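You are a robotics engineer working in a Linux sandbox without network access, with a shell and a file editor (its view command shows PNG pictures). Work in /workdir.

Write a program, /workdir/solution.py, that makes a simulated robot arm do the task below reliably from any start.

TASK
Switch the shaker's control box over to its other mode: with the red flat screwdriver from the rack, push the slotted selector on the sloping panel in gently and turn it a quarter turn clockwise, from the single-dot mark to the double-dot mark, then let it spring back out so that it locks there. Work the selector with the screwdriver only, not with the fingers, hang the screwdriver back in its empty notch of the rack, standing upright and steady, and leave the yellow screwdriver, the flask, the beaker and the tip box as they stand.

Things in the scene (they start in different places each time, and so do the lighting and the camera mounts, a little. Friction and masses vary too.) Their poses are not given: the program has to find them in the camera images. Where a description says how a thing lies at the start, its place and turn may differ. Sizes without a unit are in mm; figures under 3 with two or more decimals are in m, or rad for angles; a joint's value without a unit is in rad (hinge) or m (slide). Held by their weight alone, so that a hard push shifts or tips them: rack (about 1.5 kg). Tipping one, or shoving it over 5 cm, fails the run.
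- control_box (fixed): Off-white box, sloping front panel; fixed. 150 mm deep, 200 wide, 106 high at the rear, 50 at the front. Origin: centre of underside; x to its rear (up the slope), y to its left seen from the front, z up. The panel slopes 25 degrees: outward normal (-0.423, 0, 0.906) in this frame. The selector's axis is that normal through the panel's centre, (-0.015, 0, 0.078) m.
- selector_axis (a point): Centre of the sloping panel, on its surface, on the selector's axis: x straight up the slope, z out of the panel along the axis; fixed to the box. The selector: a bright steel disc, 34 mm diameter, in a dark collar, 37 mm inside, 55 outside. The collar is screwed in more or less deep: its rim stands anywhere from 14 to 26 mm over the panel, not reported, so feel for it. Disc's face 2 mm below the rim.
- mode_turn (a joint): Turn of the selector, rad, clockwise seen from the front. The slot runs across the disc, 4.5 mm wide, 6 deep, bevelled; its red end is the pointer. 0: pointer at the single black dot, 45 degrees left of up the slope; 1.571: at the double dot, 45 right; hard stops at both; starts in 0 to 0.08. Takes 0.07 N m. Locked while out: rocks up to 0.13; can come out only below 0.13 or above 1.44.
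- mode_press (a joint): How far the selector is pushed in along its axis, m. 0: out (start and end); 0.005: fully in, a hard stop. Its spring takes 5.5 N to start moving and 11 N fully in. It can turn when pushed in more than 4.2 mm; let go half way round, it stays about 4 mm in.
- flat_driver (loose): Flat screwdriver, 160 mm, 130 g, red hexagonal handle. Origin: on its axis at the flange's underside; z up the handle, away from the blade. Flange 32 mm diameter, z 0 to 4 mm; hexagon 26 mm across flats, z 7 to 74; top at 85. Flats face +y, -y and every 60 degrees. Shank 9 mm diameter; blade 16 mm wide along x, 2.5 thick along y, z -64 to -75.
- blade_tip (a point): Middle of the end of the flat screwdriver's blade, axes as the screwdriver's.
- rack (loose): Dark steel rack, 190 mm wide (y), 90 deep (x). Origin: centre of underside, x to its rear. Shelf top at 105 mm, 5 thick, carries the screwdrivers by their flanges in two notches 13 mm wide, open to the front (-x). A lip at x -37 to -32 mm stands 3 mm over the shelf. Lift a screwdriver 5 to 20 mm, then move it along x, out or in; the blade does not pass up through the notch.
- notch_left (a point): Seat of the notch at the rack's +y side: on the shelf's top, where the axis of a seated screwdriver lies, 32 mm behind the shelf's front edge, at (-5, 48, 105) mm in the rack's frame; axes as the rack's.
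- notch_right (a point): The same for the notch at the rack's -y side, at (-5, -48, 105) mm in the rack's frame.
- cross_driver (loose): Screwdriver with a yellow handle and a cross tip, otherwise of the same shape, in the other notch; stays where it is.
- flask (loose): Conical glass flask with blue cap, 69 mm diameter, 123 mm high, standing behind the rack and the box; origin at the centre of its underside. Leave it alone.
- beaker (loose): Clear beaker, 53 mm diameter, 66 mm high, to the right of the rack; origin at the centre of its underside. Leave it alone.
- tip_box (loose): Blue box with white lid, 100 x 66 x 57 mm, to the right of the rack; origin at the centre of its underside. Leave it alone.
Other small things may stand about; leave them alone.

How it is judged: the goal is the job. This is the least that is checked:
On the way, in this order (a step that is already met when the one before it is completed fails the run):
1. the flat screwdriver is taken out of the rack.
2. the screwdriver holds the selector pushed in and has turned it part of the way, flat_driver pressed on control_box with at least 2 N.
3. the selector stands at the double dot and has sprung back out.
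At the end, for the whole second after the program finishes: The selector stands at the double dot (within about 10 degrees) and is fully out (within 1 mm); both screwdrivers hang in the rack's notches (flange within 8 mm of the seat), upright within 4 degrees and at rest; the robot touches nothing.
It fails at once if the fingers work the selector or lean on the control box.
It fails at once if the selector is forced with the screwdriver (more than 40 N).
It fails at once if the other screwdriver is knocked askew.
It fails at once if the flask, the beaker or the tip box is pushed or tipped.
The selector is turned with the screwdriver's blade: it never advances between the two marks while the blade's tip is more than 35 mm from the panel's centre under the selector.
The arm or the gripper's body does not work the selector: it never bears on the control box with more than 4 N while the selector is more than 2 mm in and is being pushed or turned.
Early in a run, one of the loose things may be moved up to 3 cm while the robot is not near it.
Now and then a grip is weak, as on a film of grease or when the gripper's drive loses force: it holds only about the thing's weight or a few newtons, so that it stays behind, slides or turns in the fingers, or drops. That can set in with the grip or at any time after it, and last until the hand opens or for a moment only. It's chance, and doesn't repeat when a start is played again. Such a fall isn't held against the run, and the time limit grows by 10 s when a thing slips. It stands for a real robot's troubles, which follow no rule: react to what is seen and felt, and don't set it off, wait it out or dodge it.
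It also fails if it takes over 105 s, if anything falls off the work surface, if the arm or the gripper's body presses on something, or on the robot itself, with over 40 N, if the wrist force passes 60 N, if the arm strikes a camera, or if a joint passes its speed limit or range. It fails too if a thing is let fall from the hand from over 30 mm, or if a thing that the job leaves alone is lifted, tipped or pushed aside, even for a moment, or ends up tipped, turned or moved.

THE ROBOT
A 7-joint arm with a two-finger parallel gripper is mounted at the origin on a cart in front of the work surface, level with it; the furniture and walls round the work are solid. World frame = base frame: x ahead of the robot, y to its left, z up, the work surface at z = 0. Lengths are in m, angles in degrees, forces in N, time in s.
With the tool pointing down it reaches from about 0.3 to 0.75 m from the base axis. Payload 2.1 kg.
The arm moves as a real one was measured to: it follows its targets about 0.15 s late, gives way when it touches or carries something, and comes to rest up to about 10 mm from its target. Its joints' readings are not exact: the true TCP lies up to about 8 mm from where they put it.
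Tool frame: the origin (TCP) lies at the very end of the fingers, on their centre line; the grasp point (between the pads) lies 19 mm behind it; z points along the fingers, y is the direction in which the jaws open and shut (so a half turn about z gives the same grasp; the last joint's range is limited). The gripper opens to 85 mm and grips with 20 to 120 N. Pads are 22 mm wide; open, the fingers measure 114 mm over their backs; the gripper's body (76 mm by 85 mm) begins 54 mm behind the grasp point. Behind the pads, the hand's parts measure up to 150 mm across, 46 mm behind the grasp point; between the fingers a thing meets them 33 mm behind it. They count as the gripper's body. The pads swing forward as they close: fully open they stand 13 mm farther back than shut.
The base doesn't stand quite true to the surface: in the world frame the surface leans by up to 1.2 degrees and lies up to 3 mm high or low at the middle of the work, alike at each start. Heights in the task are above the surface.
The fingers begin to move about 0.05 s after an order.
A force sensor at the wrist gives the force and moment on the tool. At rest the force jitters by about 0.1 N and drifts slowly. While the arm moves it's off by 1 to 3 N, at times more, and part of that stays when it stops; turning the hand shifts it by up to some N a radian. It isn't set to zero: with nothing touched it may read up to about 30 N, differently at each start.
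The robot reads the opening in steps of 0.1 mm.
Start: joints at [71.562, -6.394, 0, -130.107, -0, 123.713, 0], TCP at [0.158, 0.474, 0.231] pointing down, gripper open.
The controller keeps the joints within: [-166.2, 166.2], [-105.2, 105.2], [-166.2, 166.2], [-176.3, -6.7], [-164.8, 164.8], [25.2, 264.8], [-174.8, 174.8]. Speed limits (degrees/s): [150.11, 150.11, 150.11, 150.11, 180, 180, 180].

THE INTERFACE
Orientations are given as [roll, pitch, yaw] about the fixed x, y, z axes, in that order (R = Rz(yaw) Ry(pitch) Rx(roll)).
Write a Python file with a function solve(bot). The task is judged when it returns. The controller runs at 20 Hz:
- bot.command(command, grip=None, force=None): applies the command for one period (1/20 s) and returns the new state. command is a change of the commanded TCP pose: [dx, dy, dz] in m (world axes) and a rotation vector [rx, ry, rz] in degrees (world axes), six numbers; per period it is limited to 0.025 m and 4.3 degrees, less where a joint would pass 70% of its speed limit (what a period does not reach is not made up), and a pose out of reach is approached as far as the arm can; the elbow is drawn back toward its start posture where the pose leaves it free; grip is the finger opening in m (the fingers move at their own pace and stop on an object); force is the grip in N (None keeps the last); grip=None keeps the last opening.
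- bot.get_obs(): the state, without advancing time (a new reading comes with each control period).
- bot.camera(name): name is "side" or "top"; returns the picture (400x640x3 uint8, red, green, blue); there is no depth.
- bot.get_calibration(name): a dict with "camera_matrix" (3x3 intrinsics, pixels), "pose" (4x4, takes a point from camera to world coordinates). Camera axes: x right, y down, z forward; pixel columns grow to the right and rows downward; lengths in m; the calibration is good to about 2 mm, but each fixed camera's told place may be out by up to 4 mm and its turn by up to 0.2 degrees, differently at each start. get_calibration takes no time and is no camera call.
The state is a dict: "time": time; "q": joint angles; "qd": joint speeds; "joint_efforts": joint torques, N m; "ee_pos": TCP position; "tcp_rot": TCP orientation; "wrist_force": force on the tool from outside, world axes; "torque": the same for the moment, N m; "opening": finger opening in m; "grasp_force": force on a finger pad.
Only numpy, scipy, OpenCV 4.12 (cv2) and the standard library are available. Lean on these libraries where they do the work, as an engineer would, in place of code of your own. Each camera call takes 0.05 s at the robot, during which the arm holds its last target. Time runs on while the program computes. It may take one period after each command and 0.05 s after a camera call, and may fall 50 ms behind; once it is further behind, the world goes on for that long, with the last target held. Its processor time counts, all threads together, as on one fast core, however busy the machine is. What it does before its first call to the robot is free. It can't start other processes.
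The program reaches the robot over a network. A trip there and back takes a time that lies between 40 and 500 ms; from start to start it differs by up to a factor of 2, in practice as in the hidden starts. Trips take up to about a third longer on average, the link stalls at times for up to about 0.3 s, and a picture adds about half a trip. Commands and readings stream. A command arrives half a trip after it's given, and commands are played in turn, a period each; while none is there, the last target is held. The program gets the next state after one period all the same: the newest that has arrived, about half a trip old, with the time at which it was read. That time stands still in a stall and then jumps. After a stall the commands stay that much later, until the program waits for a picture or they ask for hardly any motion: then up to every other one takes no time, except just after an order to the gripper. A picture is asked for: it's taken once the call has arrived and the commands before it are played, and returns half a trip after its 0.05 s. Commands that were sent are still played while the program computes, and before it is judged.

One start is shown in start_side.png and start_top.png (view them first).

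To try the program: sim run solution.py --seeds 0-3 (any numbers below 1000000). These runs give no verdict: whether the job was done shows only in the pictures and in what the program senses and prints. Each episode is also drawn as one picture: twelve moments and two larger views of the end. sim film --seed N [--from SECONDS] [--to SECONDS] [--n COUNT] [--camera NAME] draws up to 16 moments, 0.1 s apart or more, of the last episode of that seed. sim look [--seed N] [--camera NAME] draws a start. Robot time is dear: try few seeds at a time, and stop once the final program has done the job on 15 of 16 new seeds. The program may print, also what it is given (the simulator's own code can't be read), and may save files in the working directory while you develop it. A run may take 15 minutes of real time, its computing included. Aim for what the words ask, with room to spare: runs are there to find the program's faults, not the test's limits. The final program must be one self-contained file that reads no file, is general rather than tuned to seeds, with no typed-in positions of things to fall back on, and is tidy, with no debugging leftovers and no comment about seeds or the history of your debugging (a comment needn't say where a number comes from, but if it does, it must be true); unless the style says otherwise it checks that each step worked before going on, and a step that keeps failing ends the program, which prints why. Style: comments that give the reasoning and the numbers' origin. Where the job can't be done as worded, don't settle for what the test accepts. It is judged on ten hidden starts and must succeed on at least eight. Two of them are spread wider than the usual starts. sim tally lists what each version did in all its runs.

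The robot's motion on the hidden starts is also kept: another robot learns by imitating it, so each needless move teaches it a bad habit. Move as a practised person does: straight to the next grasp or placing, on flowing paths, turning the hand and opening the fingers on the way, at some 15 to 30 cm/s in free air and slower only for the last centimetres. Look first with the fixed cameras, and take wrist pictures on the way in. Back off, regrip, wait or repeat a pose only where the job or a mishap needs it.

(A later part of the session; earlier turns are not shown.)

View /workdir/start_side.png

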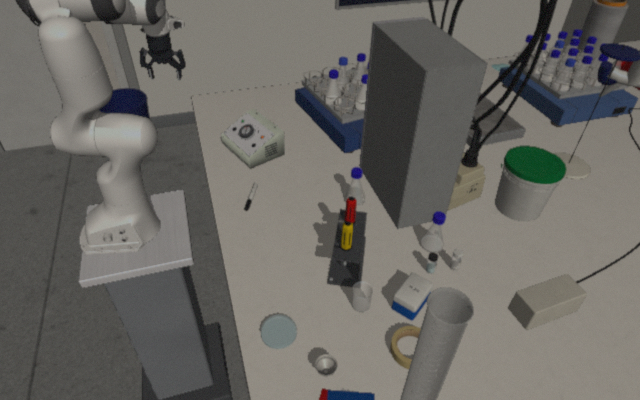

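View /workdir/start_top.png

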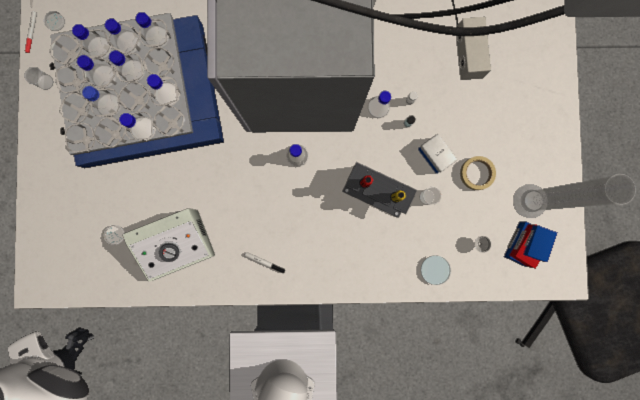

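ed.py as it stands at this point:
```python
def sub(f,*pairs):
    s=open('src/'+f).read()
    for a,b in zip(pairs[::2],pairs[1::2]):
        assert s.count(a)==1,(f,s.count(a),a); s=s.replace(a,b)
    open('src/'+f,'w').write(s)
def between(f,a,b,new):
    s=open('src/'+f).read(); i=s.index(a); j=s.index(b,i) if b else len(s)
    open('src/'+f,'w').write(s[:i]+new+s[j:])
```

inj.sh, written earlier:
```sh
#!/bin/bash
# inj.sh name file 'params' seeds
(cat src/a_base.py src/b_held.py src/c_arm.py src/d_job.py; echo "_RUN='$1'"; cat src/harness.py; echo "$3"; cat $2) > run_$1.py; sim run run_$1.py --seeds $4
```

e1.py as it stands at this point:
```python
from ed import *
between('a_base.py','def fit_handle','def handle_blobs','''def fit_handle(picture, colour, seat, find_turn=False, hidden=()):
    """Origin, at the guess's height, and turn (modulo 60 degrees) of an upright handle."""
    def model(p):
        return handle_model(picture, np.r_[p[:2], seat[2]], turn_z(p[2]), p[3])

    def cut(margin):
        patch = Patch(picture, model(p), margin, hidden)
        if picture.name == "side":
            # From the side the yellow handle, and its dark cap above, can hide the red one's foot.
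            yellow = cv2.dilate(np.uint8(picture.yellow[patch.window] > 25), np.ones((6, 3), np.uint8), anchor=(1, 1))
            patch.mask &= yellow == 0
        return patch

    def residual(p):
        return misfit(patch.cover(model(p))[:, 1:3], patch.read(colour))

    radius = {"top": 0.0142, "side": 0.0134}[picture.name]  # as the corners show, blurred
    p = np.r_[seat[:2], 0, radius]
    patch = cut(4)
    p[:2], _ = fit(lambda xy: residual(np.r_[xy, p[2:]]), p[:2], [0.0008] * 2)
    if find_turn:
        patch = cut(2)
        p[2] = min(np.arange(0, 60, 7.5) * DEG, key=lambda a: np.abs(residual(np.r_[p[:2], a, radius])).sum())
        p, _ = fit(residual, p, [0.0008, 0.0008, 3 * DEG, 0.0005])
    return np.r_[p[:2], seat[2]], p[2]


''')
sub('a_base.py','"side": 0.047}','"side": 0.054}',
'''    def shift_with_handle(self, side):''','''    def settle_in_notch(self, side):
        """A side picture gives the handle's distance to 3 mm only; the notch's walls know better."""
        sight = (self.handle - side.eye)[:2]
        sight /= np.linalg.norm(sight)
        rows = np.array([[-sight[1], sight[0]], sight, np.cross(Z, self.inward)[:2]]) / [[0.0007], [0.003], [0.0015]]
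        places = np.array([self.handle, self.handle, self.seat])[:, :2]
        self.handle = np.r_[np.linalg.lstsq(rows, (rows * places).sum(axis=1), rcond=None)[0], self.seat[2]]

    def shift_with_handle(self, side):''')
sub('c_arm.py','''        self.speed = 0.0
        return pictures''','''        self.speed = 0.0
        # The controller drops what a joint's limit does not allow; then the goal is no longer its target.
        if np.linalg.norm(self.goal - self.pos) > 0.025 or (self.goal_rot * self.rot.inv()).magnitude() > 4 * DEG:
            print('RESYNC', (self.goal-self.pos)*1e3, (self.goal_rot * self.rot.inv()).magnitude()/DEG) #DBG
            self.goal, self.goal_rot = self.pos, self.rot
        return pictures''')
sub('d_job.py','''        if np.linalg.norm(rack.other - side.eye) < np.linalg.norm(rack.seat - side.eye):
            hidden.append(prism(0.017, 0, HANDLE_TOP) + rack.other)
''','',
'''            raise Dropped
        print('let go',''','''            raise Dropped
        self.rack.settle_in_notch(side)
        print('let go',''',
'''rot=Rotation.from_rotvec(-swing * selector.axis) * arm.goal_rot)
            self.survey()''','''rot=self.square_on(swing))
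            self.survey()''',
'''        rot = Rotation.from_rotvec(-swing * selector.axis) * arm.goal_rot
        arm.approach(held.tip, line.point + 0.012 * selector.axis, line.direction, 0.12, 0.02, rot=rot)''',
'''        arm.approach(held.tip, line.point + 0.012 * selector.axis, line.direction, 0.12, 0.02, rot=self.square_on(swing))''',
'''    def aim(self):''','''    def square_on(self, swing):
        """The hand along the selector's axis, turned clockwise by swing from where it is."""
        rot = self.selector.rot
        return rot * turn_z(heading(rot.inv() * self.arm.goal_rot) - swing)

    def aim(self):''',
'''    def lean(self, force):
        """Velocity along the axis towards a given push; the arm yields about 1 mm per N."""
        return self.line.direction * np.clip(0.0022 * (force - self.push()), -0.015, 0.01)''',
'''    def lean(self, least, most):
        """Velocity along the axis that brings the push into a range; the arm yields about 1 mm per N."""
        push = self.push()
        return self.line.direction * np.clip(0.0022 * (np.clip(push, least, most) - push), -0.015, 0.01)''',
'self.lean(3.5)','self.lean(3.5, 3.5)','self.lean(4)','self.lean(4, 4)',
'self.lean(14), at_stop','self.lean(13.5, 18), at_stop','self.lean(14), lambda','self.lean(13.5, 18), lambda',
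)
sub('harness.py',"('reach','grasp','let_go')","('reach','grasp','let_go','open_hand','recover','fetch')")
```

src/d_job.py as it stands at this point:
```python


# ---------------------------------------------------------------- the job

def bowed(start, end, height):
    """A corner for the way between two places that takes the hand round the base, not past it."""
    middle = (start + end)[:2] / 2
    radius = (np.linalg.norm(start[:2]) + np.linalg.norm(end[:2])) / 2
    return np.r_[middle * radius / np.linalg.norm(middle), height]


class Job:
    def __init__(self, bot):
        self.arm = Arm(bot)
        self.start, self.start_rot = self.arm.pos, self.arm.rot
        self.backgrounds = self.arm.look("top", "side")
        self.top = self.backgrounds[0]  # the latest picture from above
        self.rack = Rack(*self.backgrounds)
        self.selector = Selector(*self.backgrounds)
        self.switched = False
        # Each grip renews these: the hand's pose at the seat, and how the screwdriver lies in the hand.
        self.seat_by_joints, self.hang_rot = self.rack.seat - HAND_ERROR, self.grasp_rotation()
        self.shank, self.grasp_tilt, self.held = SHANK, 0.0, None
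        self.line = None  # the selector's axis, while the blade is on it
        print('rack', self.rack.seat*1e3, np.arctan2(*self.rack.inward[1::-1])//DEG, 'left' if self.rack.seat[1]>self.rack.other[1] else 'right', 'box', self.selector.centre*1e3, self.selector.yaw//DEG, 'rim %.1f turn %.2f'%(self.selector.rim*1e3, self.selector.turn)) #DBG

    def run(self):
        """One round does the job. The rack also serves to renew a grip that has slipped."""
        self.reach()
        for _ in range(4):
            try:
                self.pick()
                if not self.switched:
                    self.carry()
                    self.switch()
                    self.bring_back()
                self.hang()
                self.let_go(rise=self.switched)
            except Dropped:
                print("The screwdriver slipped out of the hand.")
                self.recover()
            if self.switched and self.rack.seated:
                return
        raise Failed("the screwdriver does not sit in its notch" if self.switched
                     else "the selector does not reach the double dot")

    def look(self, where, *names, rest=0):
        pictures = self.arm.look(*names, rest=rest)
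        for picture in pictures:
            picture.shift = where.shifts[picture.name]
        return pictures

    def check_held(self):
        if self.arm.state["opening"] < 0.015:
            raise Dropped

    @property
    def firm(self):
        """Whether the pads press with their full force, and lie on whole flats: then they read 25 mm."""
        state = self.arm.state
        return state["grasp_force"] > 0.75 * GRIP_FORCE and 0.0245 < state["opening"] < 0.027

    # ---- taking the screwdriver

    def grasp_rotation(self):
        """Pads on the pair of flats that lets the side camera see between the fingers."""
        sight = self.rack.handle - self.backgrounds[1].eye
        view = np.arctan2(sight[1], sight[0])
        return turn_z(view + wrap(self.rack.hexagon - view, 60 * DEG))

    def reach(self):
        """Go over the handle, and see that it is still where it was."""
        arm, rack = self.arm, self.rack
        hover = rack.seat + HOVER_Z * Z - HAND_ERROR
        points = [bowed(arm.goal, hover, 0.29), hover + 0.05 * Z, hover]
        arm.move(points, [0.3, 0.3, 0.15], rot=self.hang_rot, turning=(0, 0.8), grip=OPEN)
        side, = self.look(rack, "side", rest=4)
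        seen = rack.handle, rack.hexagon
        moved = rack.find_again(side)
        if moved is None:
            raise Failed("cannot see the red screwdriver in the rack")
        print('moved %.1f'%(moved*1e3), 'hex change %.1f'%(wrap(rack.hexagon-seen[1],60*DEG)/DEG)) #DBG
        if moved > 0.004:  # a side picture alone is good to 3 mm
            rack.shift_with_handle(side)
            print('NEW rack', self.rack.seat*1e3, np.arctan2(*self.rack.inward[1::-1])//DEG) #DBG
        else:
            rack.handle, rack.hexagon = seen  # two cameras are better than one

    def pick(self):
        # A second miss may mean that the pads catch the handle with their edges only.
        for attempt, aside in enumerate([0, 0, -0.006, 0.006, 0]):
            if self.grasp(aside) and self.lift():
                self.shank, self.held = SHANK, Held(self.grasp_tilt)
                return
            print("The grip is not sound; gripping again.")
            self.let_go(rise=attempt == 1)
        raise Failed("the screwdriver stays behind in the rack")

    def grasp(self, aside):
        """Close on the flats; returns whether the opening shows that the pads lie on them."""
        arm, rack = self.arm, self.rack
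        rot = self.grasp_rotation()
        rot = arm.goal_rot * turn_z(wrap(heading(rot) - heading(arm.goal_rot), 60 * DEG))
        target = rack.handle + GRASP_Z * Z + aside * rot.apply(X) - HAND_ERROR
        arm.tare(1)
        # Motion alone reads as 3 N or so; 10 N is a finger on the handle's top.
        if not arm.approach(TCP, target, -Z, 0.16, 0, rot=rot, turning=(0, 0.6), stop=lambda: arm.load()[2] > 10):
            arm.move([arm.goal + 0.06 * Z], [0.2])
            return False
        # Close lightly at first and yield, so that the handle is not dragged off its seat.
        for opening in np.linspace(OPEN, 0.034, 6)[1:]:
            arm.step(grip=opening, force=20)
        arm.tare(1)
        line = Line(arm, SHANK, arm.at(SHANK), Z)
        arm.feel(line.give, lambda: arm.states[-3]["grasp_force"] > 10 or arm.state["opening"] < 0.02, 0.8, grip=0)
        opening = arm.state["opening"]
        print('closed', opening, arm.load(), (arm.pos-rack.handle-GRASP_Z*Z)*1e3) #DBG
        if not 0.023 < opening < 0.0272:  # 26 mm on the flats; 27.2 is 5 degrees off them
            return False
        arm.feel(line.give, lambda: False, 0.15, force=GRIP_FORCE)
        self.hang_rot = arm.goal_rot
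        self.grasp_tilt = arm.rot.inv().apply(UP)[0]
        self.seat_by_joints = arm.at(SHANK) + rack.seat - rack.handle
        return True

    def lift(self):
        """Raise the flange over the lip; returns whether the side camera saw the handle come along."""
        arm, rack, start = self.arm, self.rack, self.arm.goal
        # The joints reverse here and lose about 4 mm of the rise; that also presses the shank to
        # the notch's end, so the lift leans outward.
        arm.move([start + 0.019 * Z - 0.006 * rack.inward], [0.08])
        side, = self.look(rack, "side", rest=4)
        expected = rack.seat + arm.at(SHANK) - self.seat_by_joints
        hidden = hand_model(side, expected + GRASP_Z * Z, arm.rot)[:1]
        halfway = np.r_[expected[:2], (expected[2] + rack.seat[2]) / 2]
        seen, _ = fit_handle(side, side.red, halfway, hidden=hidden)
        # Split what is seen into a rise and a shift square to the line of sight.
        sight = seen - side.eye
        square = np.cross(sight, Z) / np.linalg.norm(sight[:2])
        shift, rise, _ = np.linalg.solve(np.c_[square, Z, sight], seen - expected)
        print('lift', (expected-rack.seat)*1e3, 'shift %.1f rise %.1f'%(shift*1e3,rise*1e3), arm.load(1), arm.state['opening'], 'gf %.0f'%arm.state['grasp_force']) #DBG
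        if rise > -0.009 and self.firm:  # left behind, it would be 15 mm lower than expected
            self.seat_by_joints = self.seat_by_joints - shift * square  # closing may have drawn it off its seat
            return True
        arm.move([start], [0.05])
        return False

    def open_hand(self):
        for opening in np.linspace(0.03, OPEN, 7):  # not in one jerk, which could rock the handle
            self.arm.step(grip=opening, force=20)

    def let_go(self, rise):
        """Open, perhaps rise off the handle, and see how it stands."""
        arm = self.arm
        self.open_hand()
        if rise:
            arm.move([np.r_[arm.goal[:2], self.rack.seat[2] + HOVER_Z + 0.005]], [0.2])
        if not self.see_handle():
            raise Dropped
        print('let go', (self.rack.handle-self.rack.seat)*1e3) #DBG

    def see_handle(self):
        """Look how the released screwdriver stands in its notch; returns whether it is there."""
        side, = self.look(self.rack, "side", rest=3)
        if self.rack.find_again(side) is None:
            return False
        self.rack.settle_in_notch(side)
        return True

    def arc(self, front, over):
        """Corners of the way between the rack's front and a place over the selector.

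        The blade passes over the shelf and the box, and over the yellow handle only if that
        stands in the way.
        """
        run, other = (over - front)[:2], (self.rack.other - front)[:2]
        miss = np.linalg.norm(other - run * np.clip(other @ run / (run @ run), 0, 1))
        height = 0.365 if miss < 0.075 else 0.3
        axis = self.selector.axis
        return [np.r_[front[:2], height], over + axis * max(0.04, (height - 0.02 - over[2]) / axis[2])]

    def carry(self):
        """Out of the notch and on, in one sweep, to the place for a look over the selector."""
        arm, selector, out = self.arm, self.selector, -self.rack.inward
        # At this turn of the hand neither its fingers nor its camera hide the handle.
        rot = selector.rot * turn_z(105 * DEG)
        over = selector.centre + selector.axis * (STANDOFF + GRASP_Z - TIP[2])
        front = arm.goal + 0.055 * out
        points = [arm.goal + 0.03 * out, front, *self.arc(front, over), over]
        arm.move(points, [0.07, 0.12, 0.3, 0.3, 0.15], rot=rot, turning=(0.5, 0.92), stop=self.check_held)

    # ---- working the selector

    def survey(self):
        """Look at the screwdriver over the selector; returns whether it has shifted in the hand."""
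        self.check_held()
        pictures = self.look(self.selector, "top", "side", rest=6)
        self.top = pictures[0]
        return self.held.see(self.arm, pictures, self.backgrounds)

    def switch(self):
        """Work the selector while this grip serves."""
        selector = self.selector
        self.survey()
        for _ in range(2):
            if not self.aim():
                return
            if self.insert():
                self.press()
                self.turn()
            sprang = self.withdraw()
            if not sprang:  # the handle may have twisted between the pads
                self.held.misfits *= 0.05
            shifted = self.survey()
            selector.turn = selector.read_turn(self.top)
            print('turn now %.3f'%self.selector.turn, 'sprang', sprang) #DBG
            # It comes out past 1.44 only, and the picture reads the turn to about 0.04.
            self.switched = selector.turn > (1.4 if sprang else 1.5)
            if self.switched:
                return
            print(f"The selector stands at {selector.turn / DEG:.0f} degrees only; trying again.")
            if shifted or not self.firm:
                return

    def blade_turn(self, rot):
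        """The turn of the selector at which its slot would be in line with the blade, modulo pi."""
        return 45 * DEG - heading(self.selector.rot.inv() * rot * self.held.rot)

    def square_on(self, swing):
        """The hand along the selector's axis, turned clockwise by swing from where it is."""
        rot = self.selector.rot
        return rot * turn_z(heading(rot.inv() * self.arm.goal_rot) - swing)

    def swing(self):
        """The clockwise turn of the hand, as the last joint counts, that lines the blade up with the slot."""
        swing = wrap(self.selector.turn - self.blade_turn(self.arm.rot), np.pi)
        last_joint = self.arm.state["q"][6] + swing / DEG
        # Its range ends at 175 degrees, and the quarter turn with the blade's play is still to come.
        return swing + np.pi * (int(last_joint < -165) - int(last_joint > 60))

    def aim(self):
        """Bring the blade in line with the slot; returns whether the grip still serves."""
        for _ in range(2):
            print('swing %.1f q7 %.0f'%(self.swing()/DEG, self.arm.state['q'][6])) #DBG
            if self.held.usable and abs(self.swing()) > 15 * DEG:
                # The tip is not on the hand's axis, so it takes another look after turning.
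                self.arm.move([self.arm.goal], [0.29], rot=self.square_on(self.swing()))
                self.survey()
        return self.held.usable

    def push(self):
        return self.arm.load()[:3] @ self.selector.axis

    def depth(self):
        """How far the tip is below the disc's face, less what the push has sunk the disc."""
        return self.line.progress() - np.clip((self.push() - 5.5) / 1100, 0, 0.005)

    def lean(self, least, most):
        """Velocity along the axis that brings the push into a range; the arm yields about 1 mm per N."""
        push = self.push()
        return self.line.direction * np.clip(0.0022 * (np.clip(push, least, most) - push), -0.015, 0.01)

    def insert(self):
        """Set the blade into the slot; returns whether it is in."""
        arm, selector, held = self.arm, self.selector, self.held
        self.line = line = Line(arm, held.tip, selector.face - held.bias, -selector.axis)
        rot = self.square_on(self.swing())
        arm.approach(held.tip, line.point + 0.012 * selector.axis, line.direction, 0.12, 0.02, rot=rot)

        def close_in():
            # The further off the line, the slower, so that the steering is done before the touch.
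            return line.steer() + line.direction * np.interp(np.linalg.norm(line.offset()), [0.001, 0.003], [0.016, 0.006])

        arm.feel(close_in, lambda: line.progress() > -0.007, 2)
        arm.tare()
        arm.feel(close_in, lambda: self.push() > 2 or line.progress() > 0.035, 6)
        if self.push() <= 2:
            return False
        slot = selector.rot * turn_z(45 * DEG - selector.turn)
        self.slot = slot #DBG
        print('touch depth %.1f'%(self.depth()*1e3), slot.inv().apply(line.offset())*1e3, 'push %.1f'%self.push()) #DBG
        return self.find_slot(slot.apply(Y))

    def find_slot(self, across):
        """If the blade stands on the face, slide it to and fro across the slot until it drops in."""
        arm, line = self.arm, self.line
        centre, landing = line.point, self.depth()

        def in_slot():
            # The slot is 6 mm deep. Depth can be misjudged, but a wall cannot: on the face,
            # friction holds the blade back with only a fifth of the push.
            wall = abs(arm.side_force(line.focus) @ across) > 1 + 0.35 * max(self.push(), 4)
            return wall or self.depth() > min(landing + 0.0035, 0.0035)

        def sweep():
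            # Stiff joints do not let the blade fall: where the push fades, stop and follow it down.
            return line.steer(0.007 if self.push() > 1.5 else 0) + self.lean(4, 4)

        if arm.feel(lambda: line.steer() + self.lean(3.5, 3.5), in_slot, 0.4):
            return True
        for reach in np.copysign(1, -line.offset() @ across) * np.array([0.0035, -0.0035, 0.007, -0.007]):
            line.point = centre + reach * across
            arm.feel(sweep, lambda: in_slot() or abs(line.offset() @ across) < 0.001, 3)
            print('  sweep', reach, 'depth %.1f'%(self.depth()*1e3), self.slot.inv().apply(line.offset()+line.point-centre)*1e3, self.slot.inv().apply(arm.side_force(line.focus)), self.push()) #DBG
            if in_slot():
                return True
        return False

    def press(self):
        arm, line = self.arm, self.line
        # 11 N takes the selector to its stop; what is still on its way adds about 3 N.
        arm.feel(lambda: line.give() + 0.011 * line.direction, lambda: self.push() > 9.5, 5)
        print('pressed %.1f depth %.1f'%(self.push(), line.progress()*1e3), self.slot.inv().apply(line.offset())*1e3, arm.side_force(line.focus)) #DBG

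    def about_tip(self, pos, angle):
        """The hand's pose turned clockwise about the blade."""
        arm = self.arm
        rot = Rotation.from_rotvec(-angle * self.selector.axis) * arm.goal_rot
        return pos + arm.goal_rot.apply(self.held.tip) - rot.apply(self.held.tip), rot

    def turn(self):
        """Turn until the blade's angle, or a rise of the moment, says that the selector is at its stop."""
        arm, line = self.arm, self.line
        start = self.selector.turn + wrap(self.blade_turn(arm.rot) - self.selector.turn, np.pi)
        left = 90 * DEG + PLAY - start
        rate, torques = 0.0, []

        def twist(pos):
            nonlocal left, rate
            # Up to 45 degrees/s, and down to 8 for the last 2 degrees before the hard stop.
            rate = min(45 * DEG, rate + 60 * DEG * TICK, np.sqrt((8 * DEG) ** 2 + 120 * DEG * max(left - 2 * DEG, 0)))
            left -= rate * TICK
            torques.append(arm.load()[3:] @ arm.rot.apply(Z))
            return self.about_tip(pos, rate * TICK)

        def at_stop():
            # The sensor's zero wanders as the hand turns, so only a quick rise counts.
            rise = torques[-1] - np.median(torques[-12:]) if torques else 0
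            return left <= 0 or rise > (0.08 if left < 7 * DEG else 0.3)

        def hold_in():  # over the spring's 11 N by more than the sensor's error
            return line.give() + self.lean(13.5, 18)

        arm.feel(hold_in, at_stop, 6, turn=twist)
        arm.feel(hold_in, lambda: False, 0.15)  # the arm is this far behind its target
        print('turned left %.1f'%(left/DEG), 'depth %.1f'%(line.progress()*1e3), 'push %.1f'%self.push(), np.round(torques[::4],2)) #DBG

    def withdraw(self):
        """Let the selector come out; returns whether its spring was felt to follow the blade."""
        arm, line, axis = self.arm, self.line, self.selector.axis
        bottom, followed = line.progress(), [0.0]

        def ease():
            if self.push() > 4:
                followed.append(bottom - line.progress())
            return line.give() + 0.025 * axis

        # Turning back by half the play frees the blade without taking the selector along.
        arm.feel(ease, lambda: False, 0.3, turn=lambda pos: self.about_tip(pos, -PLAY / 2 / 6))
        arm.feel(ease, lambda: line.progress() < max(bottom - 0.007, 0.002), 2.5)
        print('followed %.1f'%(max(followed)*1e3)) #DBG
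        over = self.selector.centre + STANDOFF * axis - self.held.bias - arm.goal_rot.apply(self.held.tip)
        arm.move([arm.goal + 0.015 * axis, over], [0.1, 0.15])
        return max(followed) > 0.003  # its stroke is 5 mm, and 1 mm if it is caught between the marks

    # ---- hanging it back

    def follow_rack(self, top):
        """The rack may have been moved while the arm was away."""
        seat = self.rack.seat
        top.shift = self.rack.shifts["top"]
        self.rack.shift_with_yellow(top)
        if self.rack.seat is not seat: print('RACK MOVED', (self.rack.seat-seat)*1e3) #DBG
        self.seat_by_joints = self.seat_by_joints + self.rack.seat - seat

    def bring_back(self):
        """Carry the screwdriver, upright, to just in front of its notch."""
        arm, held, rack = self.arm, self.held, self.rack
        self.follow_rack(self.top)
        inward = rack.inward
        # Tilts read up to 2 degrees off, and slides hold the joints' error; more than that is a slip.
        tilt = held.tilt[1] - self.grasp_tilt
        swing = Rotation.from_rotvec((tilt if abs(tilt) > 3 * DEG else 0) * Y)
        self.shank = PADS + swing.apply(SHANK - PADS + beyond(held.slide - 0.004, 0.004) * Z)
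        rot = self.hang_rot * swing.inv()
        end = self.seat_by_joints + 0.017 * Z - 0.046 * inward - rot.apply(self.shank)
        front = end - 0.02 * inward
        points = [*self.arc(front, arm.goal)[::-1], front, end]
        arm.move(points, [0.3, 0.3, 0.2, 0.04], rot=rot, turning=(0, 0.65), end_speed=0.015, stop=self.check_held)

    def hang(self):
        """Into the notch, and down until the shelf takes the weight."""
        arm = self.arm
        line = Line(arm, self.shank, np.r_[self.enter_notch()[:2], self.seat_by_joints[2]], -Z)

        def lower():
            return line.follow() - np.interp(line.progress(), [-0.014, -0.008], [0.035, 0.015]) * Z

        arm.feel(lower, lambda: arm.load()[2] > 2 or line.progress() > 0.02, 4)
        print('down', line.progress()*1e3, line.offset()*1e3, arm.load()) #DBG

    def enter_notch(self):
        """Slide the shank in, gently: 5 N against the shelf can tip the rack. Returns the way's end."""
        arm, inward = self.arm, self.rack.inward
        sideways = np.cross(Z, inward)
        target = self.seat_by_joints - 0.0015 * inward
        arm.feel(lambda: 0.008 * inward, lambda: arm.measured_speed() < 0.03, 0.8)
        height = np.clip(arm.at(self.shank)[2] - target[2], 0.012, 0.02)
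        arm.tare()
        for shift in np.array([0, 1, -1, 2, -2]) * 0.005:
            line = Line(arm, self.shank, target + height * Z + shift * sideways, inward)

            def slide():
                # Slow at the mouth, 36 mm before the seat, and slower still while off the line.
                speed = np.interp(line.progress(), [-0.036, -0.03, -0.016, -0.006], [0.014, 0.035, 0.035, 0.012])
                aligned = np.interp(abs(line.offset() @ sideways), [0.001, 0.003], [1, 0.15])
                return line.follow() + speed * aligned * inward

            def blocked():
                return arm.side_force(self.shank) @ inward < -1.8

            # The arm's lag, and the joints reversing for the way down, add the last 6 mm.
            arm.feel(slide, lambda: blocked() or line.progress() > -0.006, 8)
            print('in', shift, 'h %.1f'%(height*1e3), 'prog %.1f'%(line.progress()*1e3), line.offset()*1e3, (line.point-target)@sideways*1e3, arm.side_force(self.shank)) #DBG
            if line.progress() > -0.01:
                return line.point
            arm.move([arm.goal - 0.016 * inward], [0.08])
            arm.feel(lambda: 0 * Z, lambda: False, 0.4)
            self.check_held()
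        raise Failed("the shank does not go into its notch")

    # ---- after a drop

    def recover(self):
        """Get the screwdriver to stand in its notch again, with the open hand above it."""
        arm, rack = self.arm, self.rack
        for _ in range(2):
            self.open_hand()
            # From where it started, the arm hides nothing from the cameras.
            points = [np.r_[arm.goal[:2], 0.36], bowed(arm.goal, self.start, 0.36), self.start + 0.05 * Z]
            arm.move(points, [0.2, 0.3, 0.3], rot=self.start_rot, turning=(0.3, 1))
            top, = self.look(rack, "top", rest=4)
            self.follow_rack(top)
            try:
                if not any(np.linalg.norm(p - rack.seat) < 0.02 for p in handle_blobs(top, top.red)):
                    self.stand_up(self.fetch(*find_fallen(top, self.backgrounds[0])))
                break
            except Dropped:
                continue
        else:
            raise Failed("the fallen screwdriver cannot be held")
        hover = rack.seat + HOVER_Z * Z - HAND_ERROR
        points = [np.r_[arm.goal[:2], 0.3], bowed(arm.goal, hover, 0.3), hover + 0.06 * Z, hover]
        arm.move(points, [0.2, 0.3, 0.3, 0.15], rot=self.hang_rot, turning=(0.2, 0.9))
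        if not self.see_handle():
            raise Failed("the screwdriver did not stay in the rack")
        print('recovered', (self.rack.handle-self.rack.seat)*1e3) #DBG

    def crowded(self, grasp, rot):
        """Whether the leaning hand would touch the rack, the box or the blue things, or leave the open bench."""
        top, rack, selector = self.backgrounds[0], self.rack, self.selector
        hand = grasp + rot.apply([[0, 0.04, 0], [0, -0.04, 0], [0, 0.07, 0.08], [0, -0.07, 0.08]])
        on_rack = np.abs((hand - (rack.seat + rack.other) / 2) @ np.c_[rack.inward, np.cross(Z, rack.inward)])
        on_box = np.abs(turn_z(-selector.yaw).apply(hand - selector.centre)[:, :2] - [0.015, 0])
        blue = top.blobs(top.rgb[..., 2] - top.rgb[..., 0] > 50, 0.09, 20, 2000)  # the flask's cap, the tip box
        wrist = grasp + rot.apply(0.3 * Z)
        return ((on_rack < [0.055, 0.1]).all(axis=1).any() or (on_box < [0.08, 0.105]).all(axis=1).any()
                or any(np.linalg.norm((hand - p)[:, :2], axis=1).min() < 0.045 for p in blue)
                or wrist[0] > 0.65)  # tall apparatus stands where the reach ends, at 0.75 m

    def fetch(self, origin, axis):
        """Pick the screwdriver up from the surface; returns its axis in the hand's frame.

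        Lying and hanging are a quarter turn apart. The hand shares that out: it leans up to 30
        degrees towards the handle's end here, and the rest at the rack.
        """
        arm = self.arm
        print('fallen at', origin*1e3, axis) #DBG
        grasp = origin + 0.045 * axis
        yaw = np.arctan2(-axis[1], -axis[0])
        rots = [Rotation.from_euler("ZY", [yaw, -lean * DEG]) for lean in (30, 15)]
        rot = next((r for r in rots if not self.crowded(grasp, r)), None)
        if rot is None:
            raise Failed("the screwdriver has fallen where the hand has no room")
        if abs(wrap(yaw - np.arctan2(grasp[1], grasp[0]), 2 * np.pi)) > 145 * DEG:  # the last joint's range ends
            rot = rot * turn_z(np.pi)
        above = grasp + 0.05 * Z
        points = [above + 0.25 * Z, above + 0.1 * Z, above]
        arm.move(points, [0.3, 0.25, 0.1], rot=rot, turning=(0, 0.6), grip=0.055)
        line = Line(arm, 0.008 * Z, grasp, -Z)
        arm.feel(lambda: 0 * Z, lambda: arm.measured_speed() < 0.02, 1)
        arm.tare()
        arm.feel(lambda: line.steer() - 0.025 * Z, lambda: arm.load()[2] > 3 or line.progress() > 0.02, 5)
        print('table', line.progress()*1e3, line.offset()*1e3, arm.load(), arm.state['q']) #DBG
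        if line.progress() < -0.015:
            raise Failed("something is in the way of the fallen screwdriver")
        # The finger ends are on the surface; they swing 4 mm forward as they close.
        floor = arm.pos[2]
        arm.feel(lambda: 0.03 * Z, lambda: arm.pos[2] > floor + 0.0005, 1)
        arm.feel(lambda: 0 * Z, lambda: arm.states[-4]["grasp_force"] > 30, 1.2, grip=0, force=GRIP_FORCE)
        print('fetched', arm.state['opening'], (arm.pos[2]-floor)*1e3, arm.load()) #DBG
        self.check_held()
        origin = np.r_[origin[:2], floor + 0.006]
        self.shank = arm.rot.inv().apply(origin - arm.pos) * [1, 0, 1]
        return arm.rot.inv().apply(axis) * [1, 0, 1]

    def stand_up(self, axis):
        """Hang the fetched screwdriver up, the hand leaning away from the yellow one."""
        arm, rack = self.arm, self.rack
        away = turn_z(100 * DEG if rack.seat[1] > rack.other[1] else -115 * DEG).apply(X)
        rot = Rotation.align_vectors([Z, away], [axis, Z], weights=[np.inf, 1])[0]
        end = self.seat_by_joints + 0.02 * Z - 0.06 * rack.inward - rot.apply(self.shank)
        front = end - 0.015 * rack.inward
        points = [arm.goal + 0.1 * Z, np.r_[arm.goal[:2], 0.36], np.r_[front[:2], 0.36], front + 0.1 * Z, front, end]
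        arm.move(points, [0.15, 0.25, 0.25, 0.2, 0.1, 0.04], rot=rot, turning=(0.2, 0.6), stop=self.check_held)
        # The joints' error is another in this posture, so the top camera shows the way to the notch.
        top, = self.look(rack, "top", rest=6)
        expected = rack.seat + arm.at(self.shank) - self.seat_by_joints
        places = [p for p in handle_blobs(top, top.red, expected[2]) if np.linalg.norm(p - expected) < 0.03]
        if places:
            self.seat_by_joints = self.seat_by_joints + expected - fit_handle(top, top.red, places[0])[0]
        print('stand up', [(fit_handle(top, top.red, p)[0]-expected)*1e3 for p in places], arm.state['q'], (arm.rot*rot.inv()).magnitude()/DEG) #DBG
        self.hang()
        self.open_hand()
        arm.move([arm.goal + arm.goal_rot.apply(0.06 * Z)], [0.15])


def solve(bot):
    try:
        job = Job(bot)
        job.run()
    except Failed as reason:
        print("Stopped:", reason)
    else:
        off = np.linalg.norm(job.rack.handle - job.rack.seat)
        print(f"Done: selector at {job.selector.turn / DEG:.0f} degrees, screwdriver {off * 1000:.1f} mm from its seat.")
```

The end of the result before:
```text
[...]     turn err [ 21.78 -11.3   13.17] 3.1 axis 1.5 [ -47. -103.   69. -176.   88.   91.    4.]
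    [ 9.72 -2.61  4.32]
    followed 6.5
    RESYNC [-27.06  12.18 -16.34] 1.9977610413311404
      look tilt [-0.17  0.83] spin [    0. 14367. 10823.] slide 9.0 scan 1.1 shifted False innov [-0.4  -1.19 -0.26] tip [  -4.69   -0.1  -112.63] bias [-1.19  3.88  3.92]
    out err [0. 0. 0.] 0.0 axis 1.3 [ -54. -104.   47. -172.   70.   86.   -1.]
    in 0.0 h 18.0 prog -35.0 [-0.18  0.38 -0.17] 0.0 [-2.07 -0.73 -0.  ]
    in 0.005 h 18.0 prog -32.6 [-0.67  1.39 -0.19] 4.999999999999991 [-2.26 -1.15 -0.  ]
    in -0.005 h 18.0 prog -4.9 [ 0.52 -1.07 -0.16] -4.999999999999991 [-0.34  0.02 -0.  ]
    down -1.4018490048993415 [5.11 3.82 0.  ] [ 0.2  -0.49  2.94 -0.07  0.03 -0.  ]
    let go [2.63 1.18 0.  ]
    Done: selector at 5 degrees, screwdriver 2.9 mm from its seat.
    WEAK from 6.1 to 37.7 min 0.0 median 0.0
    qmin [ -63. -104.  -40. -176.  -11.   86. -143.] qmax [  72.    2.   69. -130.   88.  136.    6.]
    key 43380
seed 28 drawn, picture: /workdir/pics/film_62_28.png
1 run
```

```bash
cd /workdir; cat > e6.py <<'EOF'
from ed import *
sub('harness.py',"'fetch')","'fetch','see_handle')")
sub('d_job.py','''        off = np.linalg.norm(job.rack.handle - job.rack.seat)
        print(f"Done: selector at {job.selector.turn / DEG:.0f} degrees, screwdriver {off * 1000:.1f} mm from its seat.")''',
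'''        turn, off = job.selector.turn / DEG, 1000 * np.linalg.norm(job.rack.handle - job.rack.seat)
        print(f"Done: selector at {turn:.0f} degrees, screwdriver {off:.1f} mm from its seat.")''',
'''        arm.feel(lambda: line.steer() - 0.025 * Z''','''        arm.feel(lambda: line.steer() - 0.025 * Z''')
EOF
python3 e6.py; cat src/a_base.py src/b_held.py src/c_arm.py src/d_job.py | grep -v '#DBG$' > /tmp/s.py; awk 'length>120{print FNR": "$0}' /tmp/s.py
cat > inj_half.py <<'EOF'
_t=Job.turn
def t(s):
    global PLAY
    PLAY=-30*DEG; _t(s); PLAY=11.5*DEG; Job.turn=_t
Job.turn=t
_h=Job.hang
def h(s):
    s.seat_by_joints=s.seat_by_joints-0.009*s.rack.inward; Job.hang=_h; _h(s)
Job.hang=h
EOF
./inj.sh h1 inj_half.py "" 35-36
```

```text
1051:             return line.steer() + line.direction * np.interp(np.linalg.norm(line.offset()), [0.001, 0.003], [0.016, 0.006])
seed 35: ran (49.2 s, 0.73 s of it while the program computed)
  peaks (forces smoothed over 0.04 s; joint_speed as a share of its limit): {'wrist_N': 22.42, 'joint_speed': 0.47}
  printed:
    rack [ 475.29 -374.97  108.46] 12.0 right box [586.44  90.77  74.83] 11.0 rim 18.6 turn 0.02
    moved 2.6 hex change -1.6
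    closed 0.026201000000000002 [-0.4   0.29  1.41 -0.05  0.1  -0.  ] [ 4.75 -4.43  0.  ]
    lift [ 0.76 -2.48 16.97] shift 2.1 rise -2.5 [-0.37  0.86 -0.33  0.15  0.1  -0.01] 0.025137000000000003 gf 78
      look tilt [-0.72  1.59] spin [7264.    0. 6390.] slide 7.3 scan 1.6 shifted False innov [2.95 5.8  4.85] tip [  -2.22   -1.57 -114.37] bias [-6.6  -1.47  0.91]
    swing 121.2 q7 -121
      look tilt [-0.9   1.83] spin [7264.    0. 6390.] slide 7.7 scan 1.6 shifted False innov [-2.2  -1.15  0.77] tip [  -2.98   -2.28 -114.3 ] bias [-8.03 -1.66  0.83]
    swing 0.3 q7 -3
    touch depth 4.8 [ 0.22 -0.43 -0.  ] push 2.8
    pressed 9.5 depth 9.2 [ 0.41 -0.51 -0.  ] [-1.78 -0.14 -0.76]
    turned left -0.2 depth 10.4 push 20.9 [0.01 0.01 0.01 0.02 0.01 0.07 0.07 0.07 0.07 0.05 0.06]
    followed 1.6
      look tilt [-0.93  1.43] spin [2962.    0. 4474.] slide 7.4 scan 1.6 shifted False innov [-0.18 -0.5  -0.25] tip [  -2.94   -2.37 -114.25] bias [-8.25 -1.64  0.48]
    turn now 0.880 sprang False
    The selector stands at 50 degrees only; trying again.
    swing -4.5 q7 61
    swing -4.5 q7 61
    touch depth 4.9 [-0.12 -0.42 -0.  ] push 4.2
    pressed 9.5 depth 5.4 [ 0.06 -0.47 -0.  ] [-2.31 -0.31 -0.98]
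    turned left -0.1 depth 6.3 push 16.5 [ 0.01 -0.   -0.    0.    0.01  0.09  0.11  0.12  0.11  0.11]
    followed 3.7
      look tilt [-1.88  1.35] spin [2962.    0. 4474.] slide 3.9 scan 1.6 shifted False innov [-3.32 -1.3  -3.47] tip [  -3.13   -2.81 -114.46] bias [-7.52  0.96 -1.47]
    turn now 1.570 sprang True
    in 0.0 h 14.7 prog -5.4 [ 0.21 -0.92 -0.22] 0.0 [-0.34 -0.27 -0.01]
    down -0.15379512437430076 [-1.13  0.27  0.  ] [-0.92  1.05  7.65  0.4   0.28 -0.  ]
    let go [-11.96  -2.85   0.  ]
    closed 0.026068 [ 1.72 -0.7   0.11 -0.34 -0.45 -0.01] [ 0.9  -0.95  0.12]
    lift [-12.25  -7.29  15.13] shift -2.7 rise -1.5 [ 0.12  0.57 -0.3   0.2   0.05 -0.  ] 0.025004000000000002 gf 79
    in 0.0 h 15.1 prog -5.4 [-0.77  3.4   1.89] -2.0788915408333555 [ 0.07 -2.27 -0.01]
    down 1.287485861851706 [-5.11  5.55  0.  ] [-1.29  0.14  3.36  0.05  0.35  0.01]
    let go [-4.5  -1.51  0.  ]
    Done: selector at 90 degrees, screwdriver 4.7 mm from its seat.
    qmin [ -37.  -33.  -42. -151.   -8.  111. -130.] qmax [  72.   19.   23. -106.   20.  165.  106.]
    key 45626
seed 36: ran (38.26 s, 0.51 s of it while the program computed)
  peaks (forces smoothed over 0.04 s; joint_speed as a share of its limit): {'wrist_N': 23.67, 'joint_speed': 0.37}
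  printed:
    rack [ 455.09 -161.23  109.09] -5.0 left box [411.61  92.55  77.1 ] -5.0 rim 21.1 turn 0.01
    moved 2.3 hex change -0.6
    closed 0.026068 [ 0.12  0.14 -0.31  0.03  0.    0.01] [ 3.85 -4.72  0.78]
    lift [ 3.85 -0.47 15.2 ] shift -2.8 rise -3.6 [ 0.36  0.42 -0.65  0.13  0.02 -0.01] 0.025137000000000003 gf 78
      look tilt [0.   1.55] spin [11750.     0.  6191.] slide 3.4 scan 1.0 shifted False innov [-0.87  4.96  3.46] tip [  -4.09    0.1  -117.05] bias [-5.29 -1.28  0.54]
    swing -58.7 q7 -88
      look tilt [-0.88  0.66] spin [11750.     0.  6191.] slide 4.1 scan 1.6 shifted False innov [ 3.31 -0.19  0.49] tip [  -2.7    -0.86 -116.99] bias [-6.99 -1.65  0.15]
    swing -2.3 q7 -133
    touch depth 6.9 [ 0.44 -0.45 -0.  ] push 4.1
    pressed 9.8 depth 11.1 [ 0.88 -0.81 -0.  ] [-2.94 -0.4  -1.28]
    turned left -0.3 depth 11.8 push 13.6 [0.   0.01 0.   0.04 0.04 0.09 0.08 0.08 0.08 0.09 0.08]
    followed 1.3
      look tilt [-0.06  1.36] spin [9593.    0. 2995.] slide 1.9 scan 1.6 shifted False innov [ 0.79 -0.63 -2.11] tip [  -2.22   -0.77 -117.05] bias [-5.85 -1.41 -0.98]
    turn now 0.835 sprang False
    The selector stands at 48 degrees only; trying again.
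    swing -6.9 q7 -86
    swing -6.9 q7 -86
    touch depth 2.2 [0.24 0.15 0.  ] push 4.4
    pressed 9.5 depth 8.4 [ 1.43  2.26 -0.  ] [-2.55  0.43 -1.15]
    turned left -0.4 depth 9.0 push 10.5 [0.01 0.   0.   0.01 0.02 0.04 0.1  0.12 0.11 0.12]
    followed 4.7
      look tilt [0.25 1.98] spin [9593.    0. 2995.] slide 2.0 scan 1.6 shifted False innov [ 0.24  0.08 -0.34] tip [  -2.2    -0.72 -117.07] bias [-5.69 -1.26 -1.16]
    turn now 1.589 sprang True
    in 0.0 h 14.9 prog -4.8 [ 0.    0.03 -0.15] 0.04834695244041019 [-0.34  0.51 -0.  ]
    down -0.11902868076429929 [ 4.99 -1.65  0.  ] [-2.47  1.55  9.96  0.44  0.75 -0.  ]
    let go [-4.54 -0.56  0.  ]
    Done: selector at 91 degrees, screwdriver 4.6 mm from its seat.
    qmin [ -16.  -63.  -39. -175.  -12.  116. -133.] qmax [  72.   -1.   27. -130.   18.  157.    0.]
    key 43200
seed 35 drawn, picture: /workdir/pics/film_64_35.png
seed 36 drawn, picture: /workdir/pics/film_64_36.png
2 run
```

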